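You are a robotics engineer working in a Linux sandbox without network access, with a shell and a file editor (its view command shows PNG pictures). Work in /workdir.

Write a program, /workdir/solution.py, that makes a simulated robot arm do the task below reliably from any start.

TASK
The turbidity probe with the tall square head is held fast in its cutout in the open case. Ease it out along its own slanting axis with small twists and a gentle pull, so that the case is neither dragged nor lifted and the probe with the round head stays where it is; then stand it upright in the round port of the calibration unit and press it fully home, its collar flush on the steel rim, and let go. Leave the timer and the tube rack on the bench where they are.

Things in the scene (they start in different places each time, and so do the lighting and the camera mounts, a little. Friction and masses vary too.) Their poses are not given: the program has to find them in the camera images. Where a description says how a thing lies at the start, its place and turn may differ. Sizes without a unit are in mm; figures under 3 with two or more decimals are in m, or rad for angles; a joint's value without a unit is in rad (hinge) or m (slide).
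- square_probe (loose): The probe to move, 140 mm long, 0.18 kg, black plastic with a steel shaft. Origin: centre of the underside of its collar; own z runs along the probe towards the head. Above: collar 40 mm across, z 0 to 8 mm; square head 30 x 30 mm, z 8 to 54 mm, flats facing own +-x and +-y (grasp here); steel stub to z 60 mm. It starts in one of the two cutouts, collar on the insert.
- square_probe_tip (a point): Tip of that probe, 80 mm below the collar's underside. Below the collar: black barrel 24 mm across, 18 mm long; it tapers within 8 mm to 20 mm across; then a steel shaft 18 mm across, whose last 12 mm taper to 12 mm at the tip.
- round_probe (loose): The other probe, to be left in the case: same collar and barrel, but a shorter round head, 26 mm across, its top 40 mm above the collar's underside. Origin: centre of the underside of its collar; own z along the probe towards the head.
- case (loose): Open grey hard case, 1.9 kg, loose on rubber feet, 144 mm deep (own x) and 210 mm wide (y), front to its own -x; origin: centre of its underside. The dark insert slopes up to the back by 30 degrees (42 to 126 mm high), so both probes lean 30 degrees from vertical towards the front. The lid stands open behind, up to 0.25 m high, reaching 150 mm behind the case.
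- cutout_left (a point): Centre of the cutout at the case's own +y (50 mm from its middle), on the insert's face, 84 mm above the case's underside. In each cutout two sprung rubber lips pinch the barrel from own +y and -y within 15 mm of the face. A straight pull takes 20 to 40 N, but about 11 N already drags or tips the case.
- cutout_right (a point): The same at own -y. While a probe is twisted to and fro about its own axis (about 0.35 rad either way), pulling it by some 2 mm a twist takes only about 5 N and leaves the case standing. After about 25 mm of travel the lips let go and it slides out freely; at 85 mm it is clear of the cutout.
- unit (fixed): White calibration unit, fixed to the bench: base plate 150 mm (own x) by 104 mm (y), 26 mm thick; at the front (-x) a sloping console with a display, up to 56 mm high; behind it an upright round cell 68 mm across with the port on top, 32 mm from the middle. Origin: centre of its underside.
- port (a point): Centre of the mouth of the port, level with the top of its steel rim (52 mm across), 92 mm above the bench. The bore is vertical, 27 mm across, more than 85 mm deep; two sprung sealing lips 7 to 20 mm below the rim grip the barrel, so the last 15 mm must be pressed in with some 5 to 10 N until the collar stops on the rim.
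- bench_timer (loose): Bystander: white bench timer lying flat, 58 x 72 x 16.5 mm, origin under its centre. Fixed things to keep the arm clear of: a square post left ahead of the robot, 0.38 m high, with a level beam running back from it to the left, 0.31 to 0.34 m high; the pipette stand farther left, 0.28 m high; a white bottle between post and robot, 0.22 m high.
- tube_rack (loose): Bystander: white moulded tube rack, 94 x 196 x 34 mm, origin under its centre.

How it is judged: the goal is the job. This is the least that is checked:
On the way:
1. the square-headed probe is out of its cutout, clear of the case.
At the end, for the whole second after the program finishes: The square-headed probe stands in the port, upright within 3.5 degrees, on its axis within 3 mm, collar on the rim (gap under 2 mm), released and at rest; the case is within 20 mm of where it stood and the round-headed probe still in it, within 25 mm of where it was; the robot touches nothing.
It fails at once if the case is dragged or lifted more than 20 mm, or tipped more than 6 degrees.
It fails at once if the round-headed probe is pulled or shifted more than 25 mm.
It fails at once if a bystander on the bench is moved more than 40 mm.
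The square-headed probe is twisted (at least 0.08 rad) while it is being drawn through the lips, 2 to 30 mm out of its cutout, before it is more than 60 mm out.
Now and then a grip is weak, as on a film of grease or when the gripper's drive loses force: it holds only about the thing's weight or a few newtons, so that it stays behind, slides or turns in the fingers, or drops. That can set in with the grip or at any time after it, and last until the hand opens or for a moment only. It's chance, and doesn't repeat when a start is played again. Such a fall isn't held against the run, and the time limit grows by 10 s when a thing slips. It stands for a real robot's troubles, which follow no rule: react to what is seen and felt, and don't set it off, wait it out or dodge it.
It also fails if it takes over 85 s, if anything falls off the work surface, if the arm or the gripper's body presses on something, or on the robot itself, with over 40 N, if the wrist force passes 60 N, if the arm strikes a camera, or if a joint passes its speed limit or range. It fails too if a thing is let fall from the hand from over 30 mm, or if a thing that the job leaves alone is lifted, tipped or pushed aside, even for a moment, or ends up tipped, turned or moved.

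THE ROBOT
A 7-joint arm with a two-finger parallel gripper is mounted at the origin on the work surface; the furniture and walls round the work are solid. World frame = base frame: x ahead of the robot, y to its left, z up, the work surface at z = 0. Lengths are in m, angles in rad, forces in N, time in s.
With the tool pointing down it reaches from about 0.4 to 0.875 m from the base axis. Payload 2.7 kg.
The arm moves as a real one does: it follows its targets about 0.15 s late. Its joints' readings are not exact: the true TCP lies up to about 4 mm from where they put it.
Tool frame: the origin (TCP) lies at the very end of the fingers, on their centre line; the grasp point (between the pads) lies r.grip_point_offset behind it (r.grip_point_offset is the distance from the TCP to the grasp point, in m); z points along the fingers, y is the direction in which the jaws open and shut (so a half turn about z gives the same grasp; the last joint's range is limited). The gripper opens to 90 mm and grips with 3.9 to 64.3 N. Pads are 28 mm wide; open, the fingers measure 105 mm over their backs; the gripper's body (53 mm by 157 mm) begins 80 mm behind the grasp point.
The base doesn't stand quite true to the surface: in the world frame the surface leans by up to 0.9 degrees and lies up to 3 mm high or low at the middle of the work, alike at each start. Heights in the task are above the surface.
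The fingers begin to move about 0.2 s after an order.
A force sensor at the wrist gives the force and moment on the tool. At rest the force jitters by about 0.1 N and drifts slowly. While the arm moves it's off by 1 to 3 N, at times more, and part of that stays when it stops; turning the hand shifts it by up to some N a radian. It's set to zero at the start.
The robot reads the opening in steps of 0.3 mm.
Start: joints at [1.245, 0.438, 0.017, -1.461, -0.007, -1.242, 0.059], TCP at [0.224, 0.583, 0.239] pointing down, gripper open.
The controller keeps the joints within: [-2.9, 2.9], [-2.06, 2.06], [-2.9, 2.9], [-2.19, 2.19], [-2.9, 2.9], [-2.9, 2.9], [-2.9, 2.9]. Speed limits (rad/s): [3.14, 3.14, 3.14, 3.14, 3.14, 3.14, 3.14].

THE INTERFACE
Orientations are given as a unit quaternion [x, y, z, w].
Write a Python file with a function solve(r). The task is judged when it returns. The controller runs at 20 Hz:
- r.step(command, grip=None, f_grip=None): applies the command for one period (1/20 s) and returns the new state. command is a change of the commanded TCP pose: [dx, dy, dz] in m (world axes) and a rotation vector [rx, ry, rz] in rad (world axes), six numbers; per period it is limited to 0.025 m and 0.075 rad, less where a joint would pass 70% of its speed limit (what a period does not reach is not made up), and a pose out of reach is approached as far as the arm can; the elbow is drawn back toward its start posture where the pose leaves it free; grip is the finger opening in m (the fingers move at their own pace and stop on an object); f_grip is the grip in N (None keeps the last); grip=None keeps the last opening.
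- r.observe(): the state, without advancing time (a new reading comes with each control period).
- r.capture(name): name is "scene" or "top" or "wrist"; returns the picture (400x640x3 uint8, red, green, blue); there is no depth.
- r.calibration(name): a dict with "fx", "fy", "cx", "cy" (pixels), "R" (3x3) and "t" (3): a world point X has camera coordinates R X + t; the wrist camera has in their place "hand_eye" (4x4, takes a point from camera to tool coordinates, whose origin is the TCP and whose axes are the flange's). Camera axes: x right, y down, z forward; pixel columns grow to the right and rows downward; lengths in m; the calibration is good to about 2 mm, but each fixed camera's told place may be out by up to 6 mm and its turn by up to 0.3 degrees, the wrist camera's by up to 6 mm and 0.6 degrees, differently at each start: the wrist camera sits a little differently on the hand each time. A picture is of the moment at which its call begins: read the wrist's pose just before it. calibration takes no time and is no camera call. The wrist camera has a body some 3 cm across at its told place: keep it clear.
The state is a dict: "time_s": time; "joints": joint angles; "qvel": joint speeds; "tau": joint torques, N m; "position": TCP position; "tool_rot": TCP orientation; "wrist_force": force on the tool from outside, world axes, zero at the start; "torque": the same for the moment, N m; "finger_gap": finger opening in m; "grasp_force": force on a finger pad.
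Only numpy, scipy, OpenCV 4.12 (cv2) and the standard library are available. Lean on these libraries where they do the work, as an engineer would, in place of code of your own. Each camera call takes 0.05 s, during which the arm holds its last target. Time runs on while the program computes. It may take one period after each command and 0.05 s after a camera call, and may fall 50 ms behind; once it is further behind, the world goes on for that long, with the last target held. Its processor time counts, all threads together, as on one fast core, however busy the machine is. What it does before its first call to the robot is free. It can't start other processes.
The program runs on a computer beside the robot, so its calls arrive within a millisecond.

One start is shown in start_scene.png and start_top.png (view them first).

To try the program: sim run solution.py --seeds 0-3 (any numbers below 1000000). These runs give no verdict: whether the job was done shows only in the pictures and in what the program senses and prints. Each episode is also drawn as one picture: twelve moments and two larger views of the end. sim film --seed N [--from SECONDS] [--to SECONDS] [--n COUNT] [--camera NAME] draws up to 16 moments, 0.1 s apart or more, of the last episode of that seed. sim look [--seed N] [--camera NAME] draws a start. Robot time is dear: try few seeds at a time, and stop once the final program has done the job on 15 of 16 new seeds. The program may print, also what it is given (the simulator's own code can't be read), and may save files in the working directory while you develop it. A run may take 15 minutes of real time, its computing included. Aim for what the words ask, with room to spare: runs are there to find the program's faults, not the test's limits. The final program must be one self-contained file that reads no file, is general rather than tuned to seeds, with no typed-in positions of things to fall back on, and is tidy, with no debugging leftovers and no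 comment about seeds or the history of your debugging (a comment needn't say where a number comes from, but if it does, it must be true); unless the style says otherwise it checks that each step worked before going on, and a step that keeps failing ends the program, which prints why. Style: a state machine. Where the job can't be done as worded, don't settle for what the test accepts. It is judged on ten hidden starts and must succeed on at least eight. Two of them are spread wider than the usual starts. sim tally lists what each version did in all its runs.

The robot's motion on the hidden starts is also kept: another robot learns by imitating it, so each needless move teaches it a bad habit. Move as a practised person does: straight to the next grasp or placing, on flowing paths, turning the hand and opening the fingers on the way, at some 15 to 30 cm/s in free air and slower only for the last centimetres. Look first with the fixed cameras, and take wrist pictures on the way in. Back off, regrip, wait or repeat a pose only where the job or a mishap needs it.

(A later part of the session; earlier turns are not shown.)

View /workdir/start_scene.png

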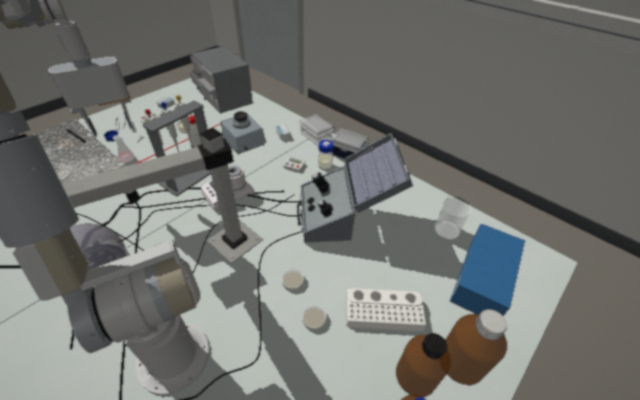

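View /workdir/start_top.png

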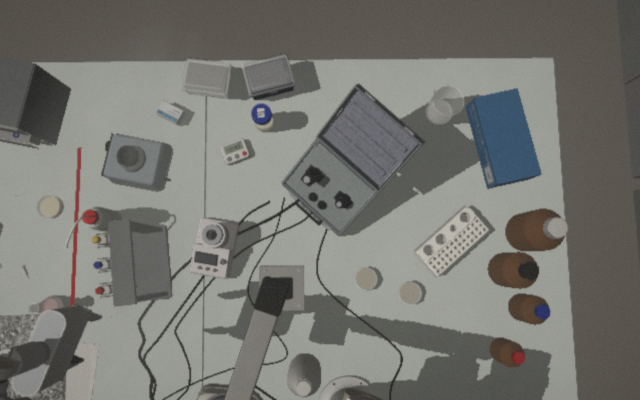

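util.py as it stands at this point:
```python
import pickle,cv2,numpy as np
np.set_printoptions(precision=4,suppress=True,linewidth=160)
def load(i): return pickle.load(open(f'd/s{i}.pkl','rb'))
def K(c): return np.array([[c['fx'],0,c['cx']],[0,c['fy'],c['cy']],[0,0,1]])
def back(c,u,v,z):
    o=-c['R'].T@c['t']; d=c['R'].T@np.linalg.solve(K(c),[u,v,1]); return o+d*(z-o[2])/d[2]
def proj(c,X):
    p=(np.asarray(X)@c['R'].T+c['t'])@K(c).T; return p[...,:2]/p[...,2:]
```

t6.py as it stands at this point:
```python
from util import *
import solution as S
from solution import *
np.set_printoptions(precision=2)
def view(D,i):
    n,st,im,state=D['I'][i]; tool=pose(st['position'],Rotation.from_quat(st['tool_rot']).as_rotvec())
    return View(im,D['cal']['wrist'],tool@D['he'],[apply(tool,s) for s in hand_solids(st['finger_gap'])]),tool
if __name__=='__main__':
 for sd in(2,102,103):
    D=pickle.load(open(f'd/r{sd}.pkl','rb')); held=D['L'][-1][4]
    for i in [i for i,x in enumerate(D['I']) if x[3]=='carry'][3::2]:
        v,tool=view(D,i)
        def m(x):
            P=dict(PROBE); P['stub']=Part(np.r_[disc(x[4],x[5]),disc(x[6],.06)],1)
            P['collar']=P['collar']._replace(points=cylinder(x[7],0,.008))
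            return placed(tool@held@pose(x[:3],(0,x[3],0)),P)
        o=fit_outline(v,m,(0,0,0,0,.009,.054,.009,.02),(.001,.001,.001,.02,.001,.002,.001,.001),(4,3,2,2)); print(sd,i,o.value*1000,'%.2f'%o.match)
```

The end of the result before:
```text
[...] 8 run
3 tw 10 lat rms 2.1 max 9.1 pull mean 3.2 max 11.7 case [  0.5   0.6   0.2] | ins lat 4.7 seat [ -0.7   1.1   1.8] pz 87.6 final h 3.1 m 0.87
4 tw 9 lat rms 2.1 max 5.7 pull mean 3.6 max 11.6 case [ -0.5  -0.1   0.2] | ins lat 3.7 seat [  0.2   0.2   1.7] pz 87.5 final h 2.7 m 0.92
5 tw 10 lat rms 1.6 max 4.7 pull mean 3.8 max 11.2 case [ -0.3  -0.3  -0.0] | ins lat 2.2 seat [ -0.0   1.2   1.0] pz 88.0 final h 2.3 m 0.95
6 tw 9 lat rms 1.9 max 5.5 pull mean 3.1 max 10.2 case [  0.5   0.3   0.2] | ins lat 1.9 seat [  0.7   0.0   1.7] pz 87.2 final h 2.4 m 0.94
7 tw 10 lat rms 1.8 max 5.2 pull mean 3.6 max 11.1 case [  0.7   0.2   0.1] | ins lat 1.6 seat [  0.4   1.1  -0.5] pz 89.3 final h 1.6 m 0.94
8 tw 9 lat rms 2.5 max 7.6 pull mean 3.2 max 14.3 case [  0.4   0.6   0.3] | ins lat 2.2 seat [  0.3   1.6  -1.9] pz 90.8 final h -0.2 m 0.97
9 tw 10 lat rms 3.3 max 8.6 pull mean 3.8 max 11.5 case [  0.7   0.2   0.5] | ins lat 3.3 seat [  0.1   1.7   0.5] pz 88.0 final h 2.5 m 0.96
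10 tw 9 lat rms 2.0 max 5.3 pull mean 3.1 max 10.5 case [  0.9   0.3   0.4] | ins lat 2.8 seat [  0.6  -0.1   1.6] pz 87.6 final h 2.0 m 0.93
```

```bash
cd /workdir; cat > pl.py <<'E'
from util import *
import sys, solution as S
ss=sys.argv[1:]
im=np.full((200*len(ss),1800,3),255,'u1')
for r,sd in enumerate(ss):
    D=pickle.load(open(f'd/r{sd}.pkl','rb'));F=S.insert_pose(D['case']);L=D['L']
    i0=[i for i,l in enumerate(L) if l[2]=='grip'][0]+6; L=L[i0:i0+195]
    f=np.array([l[0]['wrist_force']-l[3] for l in L])@F[:3,:3]; q=np.array([l[0]['joints'][6] for l in L]); g=np.array([l[0]['grasp_force'] for l in L])
    y=80+200*r
    for k in(0,5,10): cv2.line(im,(0,y+8*k),(1800,y+8*k),(200,200,200))
    cv2.putText(im,sd,(5,y-60),0,.6,(0,0,0))
    for c,v in zip(((0,0,255),(0,160,0),(255,0,0),(150,150,150),(0,200,255)),list(f.T*8)+[(q-q[0])*100,g]):
        cv2.polylines(im,[np.c_[np.arange(len(v))*9,y-v].astype('i4')],False,c,1+(c[0]==255))
cv2.imwrite('a.png',im)
E
python3 pl.py 3 4 5 6 7 8 9 10
```

View /workdir/a.png

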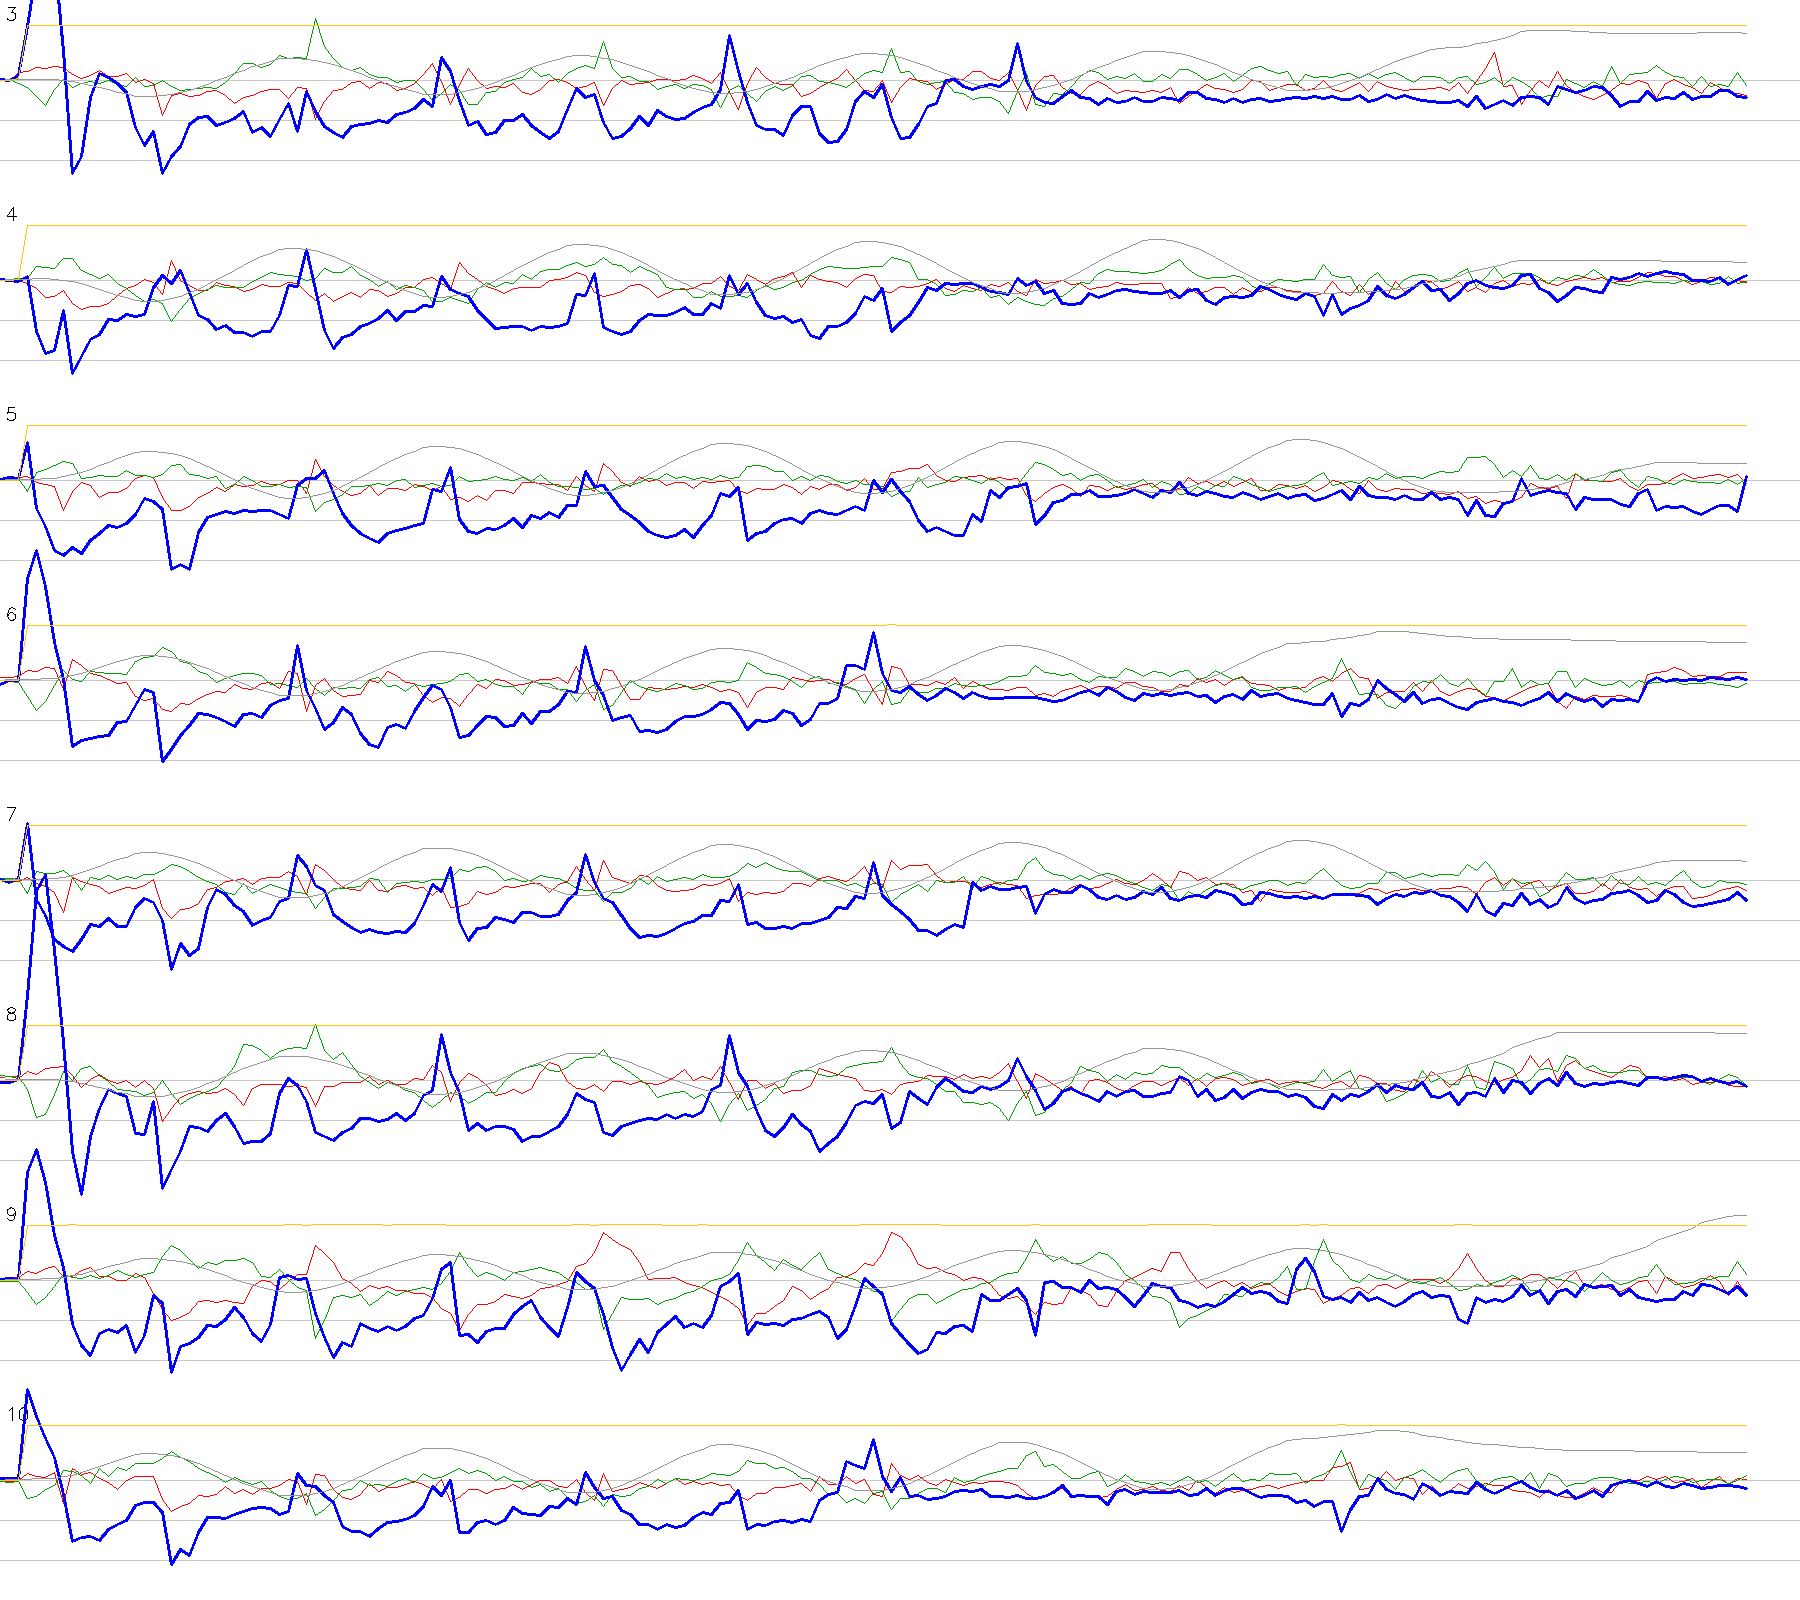

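```bash
cd /workdir; python3 show.py 8 l 3.5 5.5 1; python3 show.py 4 l 3.8 4.9 1; python3 - <<'E'
from util import *
np.set_printoptions(precision=3)
for l in pickle.load(open('d/r8.pkl','rb'))['L']:
    if 3.6<l[0]['time_s']<4.7: print('%.2f'%l[0]['time_s'],l[0]['qvel'],l[0]['tau'].round(1))
E
```

```text
3.53 reach cmd [   0.2   -0.8   13.5] act [   8.8    0.5   34.5] rot [  -0.2   -0.7    0.2] F [  -4.6    5.1   -0.1] 56.1 0
3.58 reach cmd [   0.2   -0.6   11.6] act [   7.9    0.5   28.4] rot [  -0.2   -0.7    0.2] F [  -3.6    4.4    1.3] 56.1 0
3.63 reach cmd [   0.2   -0.5    9.7] act [   6.6    0.5   23.0] rot [  -0.1   -0.6    0.2] F [  -3.7    4.7    1.6] 56.1 0
3.68 reach cmd [   0.1   -0.4    7.8] act [   5.2    0.4   18.7] rot [  -0.1   -0.5    0.2] F [  -3.4    5.1    0.5] 56.1 0
3.73 reach cmd [   0.1   -0.3    4.8] act [   4.0    0.4   15.3] rot [  -0.0   -0.4    0.1] F [  -3.3    4.6    1.2] 56.1 0
3.83 reach cmd [   0.1   -0.2    2.0] act [   2.5    0.6    9.8] rot [   0.1   -0.3    0.1] F [  -3.1    4.9    0.5] 56.1 0
3.88 reach cmd [   0.1   -0.1    0.2] act [   2.0    0.6    7.7] rot [   0.1   -0.2    0.1] F [  -3.3    4.4    0.7] 56.1 0
3.93 reach cmd [  -0.0    0.0   -0.0] act [   1.7    0.6    5.6] rot [   0.1   -0.2    0.1] F [  -3.4    4.9    0.5] 56.1 0
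3.98 grip cmd [  -0.0    0.0   -0.0] act [   1.4    0.5    3.7] rot [   0.0   -0.2    0.1] F [  -3.7    4.8    0.7] 56.1 0
4.03 grip cmd [  -0.0    0.0   -0.0] act [   1.0    0.5    2.4] rot [   0.0   -0.1    0.0] F [  -3.8    4.6    1.1] 56.1 0
4.08 grip cmd [  -0.0    0.0   -0.0] act [   0.6    0.5    1.6] rot [   0.0   -0.1    0.0] F [  -4.0    4.5    1.0] 56.1 0
4.13 grip cmd [  -0.0    0.0   -0.0] act [   0.3    0.6    1.2] rot [   0.0   -0.1    0.0] F [  -4.0    4.5    0.9] 56.1 0
4.18 grip cmd [  -0.0    0.0   -0.0] act [  -0.0    0.7    1.0] rot [  -0.1   -0.0    0.0] F [  -3.9    4.5    0.9] 53.4 0
4.23 grip cmd [  -0.0    0.0   -0.0] act [  -0.4    0.8    0.8] rot [  -0.2    0.0    0.0] F [  -4.2    4.5    1.1] 48.7 0
4.28 grip cmd [  -0.0    0.0   -0.0] act [  -0.7    0.8    0.6] rot [  -0.2    0.0    0.0] F [   0.4    0.5   -0.3] 43.1 0
4.33 grip cmd [   0.0    0.0   -0.0] act [  -0.7    0.6    0.4] rot [  -0.1    0.0   -0.0] F [   0.4    0.4   -0.3] 37.2 0
4.38 grip cmd [   0.0    0.0   -0.0] act [  -0.7    0.5    0.2] rot [  -0.1    0.0   -0.1] F [   0.2    0.5    0.1] 31.3 0
4.43 grip cmd [   0.0    0.1   -0.0] act [  -0.7    0.3    0.1] rot [  -0.0    0.0   -0.1] F [   1.0   -1.2   10.5] 29.8 55
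4.53 ease_ cmd [   0.8    0.0    0.2] act [   0.0    0.4   -0.3] rot [   0.0    0.0   -0.1] F [   0.7   -4.7   23.6] 29.8 55
4.58 ease_ cmd [   0.8   -0.2    1.3] act [  -0.0    0.4   -0.3] rot [   0.1    0.0   -0.1] F [   1.4   -4.3   25.6] 29.8 55
4.63 ease_ cmd [   0.8   -0.4    2.6] act [  -0.0    0.4   -0.2] rot [   0.4   -0.0   -0.1] F [   1.6   -1.8   16.2] 29.8 55
4.68 ease_ cmd [   0.9   -0.4    3.5] act [  -0.1    0.5   -0.1] rot [   1.2   -0.0   -0.1] F [   1.7    1.0    4.7] 29.8 55
4.73 ease_ cmd [   1.0   -0.4    4.1] act [  -0.3    0.0    0.1] rot [   2.6   -0.0   -0.1] F [   0.6   -0.1   -8.9] 29.8 55
4.78 ease_ cmd [   1.0   -0.4    4.1] act [  -0.3   -0.5    0.6] rot [   4.5   -0.0   -0.1] F [  -0.9    1.5  -14.3] 29.8 55
4.83 ease_ cmd [   1.0   -0.3    3.9] act [  -0.4   -0.5    1.1] rot [   6.7   -0.0   -0.1] F [   0.1    1.7   -7.1] 29.8 55
4.88 ease_ cmd [   1.0   -0.3    3.9] act [  -0.6   -0.4    1.3] rot [   9.2    0.0   -0.1] F [   0.7    0.6   -3.6] 29.8 55
4.93 ease_ cmd [   1.0   -0.2    4.0] act [  -0.9   -0.3    1.4] rot [  11.8    0.1   -0.2] F [  -0.0   -0.2   -1.2] 29.8 55
4.98 ease_ cmd [   1.0   -0.2    4.1] act [  -1.1   -0.2    1.4] rot [  14.2    0.1   -0.2] F [  -0.4   -1.2   -1.7] 29.8 55
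5.03 ease_ cmd [   1.0   -0.3    4.1] act [  -1.2   -0.2    1.4] rot [  16.3    0.1   -0.2] F [  -0.0   -1.3   -2.1] 29.8 55
5.13 ease_ cmd [   1.0   -0.3    4.0] act [  -1.3   -0.3    1.5] rot [  19.0    0.1   -0.2] F [  -1.0   -1.4   -6.6] 29.8 55
5.18 ease_ cmd [   0.9   -0.4    3.8] act [  -1.2   -0.1    1.5] rot [  19.5    0.1   -0.2] F [  -0.0   -1.9   -6.8] 29.8 55
5.23 ease_ cmd [   0.9   -0.5    3.8] act [  -1.1   -0.2    1.5] rot [  19.4    0.1   -0.2] F [  -1.0   -1.6   -2.7] 29.8 55
5.28 ease_ cmd [   0.9   -0.5    4.0] act [  -1.0   -0.5    1.6] rot [  18.9    0.1   -0.3] F [  -5.2   -0.1  -13.6] 29.8 55
5.33 ease_ cmd [   0.7   -0.5    3.9] act [  -1.2   -0.1    1.9] rot [  17.7    0.1   -0.3] F [  -3.5   -1.6  -11.2] 29.8 55
5.38 ease_ cmd [   0.5   -0.6    3.9] act [  -1.3    0.4    2.2] rot [  15.9    0.1   -0.2] F [  -2.2   -3.1   -8.9] 29.8 55
5.43 ease_ cmd [   0.4   -0.7    4.0] act [  -1.2    0.2    2.5] rot [  13.4    0.1   -0.2] F [  -1.7   -2.3   -5.8] 29.8 55
5.48 ease_ cmd [   0.4   -0.8    4.3] act [  -0.9    0.2    2.8] rot [  10.4    0.1   -0.2] F [  -1.4   -1.8   -6.0] 29.8 55
3.83 reach cmd [  -0.3    0.1    5.8] act [  -0.1    1.5   14.6] rot [  -0.2    0.0    0.2] F [  -1.9    3.8    0.4] 56.1 0
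3.88 reach cmd [  -0.3    0.0    3.8] act [  -0.1    1.3   12.2] rot [  -0.2    0.0    0.1] F [  -2.6    3.6    0.2] 56.1 0
3.93 reach cmd [  -0.2    0.0    1.8] act [   0.1    1.3   10.0] rot [  -0.1   -0.0    0.1] F [  -2.0    4.0    0.5] 56.1 0
3.98 reach cmd [  -0.2    0.0    0.2] act [   0.2    1.2    7.7] rot [  -0.0   -0.1    0.1] F [  -1.8    3.6    0.5] 56.1 0
4.03 reach cmd [  -0.1    0.0   -0.0] act [   0.2    1.0    5.5] rot [  -0.0   -0.1    0.1] F [  -2.2    3.8   -0.1] 56.1 0
4.13 grip cmd [  -0.1    0.0   -0.0] act [   0.0    0.6    2.2] rot [  -0.0   -0.1    0.0] F [  -1.7    3.7    0.1] 56.1 0
4.18 grip cmd [  -0.1    0.0   -0.0] act [   0.0    0.5    1.5] rot [  -0.0   -0.1   -0.0] F [  -1.6    3.4    0.5] 56.1 0
4.23 grip cmd [  -0.1    0.0   -0.0] act [   0.1    0.4    1.0] rot [  -0.0   -0.1   -0.0] F [  -1.6    3.9    0.4] 56.1 0
4.28 grip cmd [  -0.1    0.0   -0.0] act [  -0.1    0.3    0.5] rot [   0.0   -0.1   -0.1] F [  -1.8    3.9    0.0] 56.1 0
4.33 grip cmd [  -0.1    0.0   -0.0] act [  -0.4    0.2   -0.1] rot [   0.0   -0.1   -0.1] F [  -1.8    4.0    0.4] 53.4 0
4.38 grip cmd [  -0.1    0.0   -0.0] act [  -0.8    0.0   -0.6] rot [   0.1   -0.1   -0.2] F [  -1.9    3.8    0.5] 48.7 0
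4.43 grip cmd [  -0.1    0.0   -0.0] act [  -1.1   -0.2   -1.1] rot [   0.1   -0.1   -0.2] F [   0.2    0.2    0.0] 43.1 0
4.48 grip cmd [  -0.1    0.0   -0.0] act [  -1.5   -0.4   -1.6] rot [   0.1   -0.1   -0.3] F [  -0.2    0.1   -0.1] 37.2 0
4.53 grip cmd [  -0.1    0.0   -0.0] act [  -1.8   -0.5   -2.2] rot [   0.2   -0.1   -0.3] F [  -0.1    0.2   -0.1] 31.3 0
4.58 grip cmd [  -0.1    0.0   -0.1] act [  -1.8   -0.3   -2.2] rot [   0.2   -0.1   -0.3] F [  -0.4    0.1    0.4] 29.8 55
4.68 ease_ cmd [   1.7    0.0    1.3] act [   0.0   -0.5   -0.8] rot [   0.1   -0.0   -0.3] F [  -1.1    1.6   -6.4] 29.8 55
4.73 ease_ cmd [   1.7    0.1    1.2] act [   0.1   -0.6   -0.7] rot [   0.2   -0.0   -0.2] F [  -2.2    1.5   -9.2] 29.8 55
4.78 ease_ cmd [   1.6    0.1    1.1] act [   0.1   -0.3   -0.7] rot [   0.4   -0.0   -0.2] F [  -2.0    1.4   -8.8] 29.8 55
4.83 ease_ cmd [   1.5    0.2    1.1] act [  -0.0   -1.0   -0.7] rot [   1.4   -0.0   -0.2] F [  -1.3    2.7   -3.8] 29.8 55
4.88 ease_ cmd [   1.4    0.3    1.3] act [  -0.1   -0.9   -0.4] rot [   2.8   -0.0   -0.2] F [  -3.0    2.7  -11.6] 29.8 55
3.63 [-0.164  0.162  0.117 -0.027  0.051  0.168 -0.075] [ -4.9 -14.7   3.5   4.3   0.8   1.8  -0.3]
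3.68 [-0.133  0.125  0.104 -0.022  0.033  0.126 -0.052] [ -5.2 -15.    3.2   4.4   0.8   1.8  -0.3]
3.73 [-0.116  0.099  0.093 -0.017  0.017  0.107 -0.037] [ -5.9 -13.9   3.1   4.3   0.8   1.9  -0.3]
3.83 [-0.083  0.072  0.066 -0.011  0.009  0.072 -0.022] [ -5.2 -14.3   2.7   4.1   0.9   1.8  -0.3]
3.88 [-0.079  0.067  0.055 -0.006  0.012  0.072 -0.021] [ -6.7 -12.3   3.2   4.    0.9   1.9  -0.3]
3.93 [-0.08   0.067  0.057 -0.004  0.004  0.073 -0.012] [ -6.3 -12.8   3.3   3.9   0.9   1.8  -0.3]
3.98 [-0.069  0.052  0.054 -0.004  0.001  0.05  -0.   ] [ -5.4 -14.8   3.1   3.9   0.8   1.7  -0.3]
4.03 [-0.051  0.03   0.047 -0.003 -0.     0.027  0.001] [ -5.3 -15.4   3.    3.9   0.6   1.7  -0.2]
4.08 [-0.04   0.011  0.041 -0.004  0.001  0.017  0.001] [ -5.6 -14.9   3.    3.8   0.1   1.8   0.1]
4.13 [-0.031 -0.001  0.034 -0.008 -0.001  0.01   0.037] [ -5.9 -14.4   3.    3.8  -0.5   1.7   0.4]
4.18 [-0.025 -0.002  0.032 -0.006 -0.001  0.006  0.031] [ -6.1 -15.8   3.1   3.8  -1.3   1.8   0.3]
4.23 [-0.025 -0.001  0.033 -0.008 -0.     0.004  0.031] [ -6.1 -17.3   3.1   3.8  -2.2   1.7   0.3]
4.28 [-0.022 -0.001  0.031 -0.008 -0.051  0.001  0.028] [ -6.3 -18.8   3.    3.8  -2.3   1.8   0.3]
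4.33 [-0.024  0.     0.031 -0.007 -0.049  0.002  0.027] [ -6.2 -20.5   3.1   3.8  -2.2   1.7   0.3]
4.38 [-0.023 -0.001  0.029 -0.007 -0.042 -0.     0.028] [ -6.2 -22.4   3.1   3.8  -2.2   1.8   0.3]
4.43 [-0.018 -0.002  0.026 -0.    -0.036 -0.005  0.028] [ -7.2 -24.4   3.3   3.5  -2.2   1.8   0.3]
4.53 [-0.012 -0.002  0.015 -0.001 -0.02  -0.004  0.01 ] [ -8.1 -25.9   4.1   3.   -2.2   1.7   0.3]
4.58 [-0.012  0.     0.025  0.004 -0.046 -0.022  0.002] [ -8.7 -28.5   4.8   4.   -2.4   1.2   0. ]
4.63 [-0.017 -0.006  0.053  0.001 -0.101 -0.028 -0.093] [ -8.  -29.1   4.7   9.6  -2.4  -0.   -0.5]
4.68 [-0.018 -0.001  0.074  0.008 -0.171 -0.07  -0.193] [ -6.6 -32.3   4.4  13.3  -2.5  -1.5  -0.6]
```

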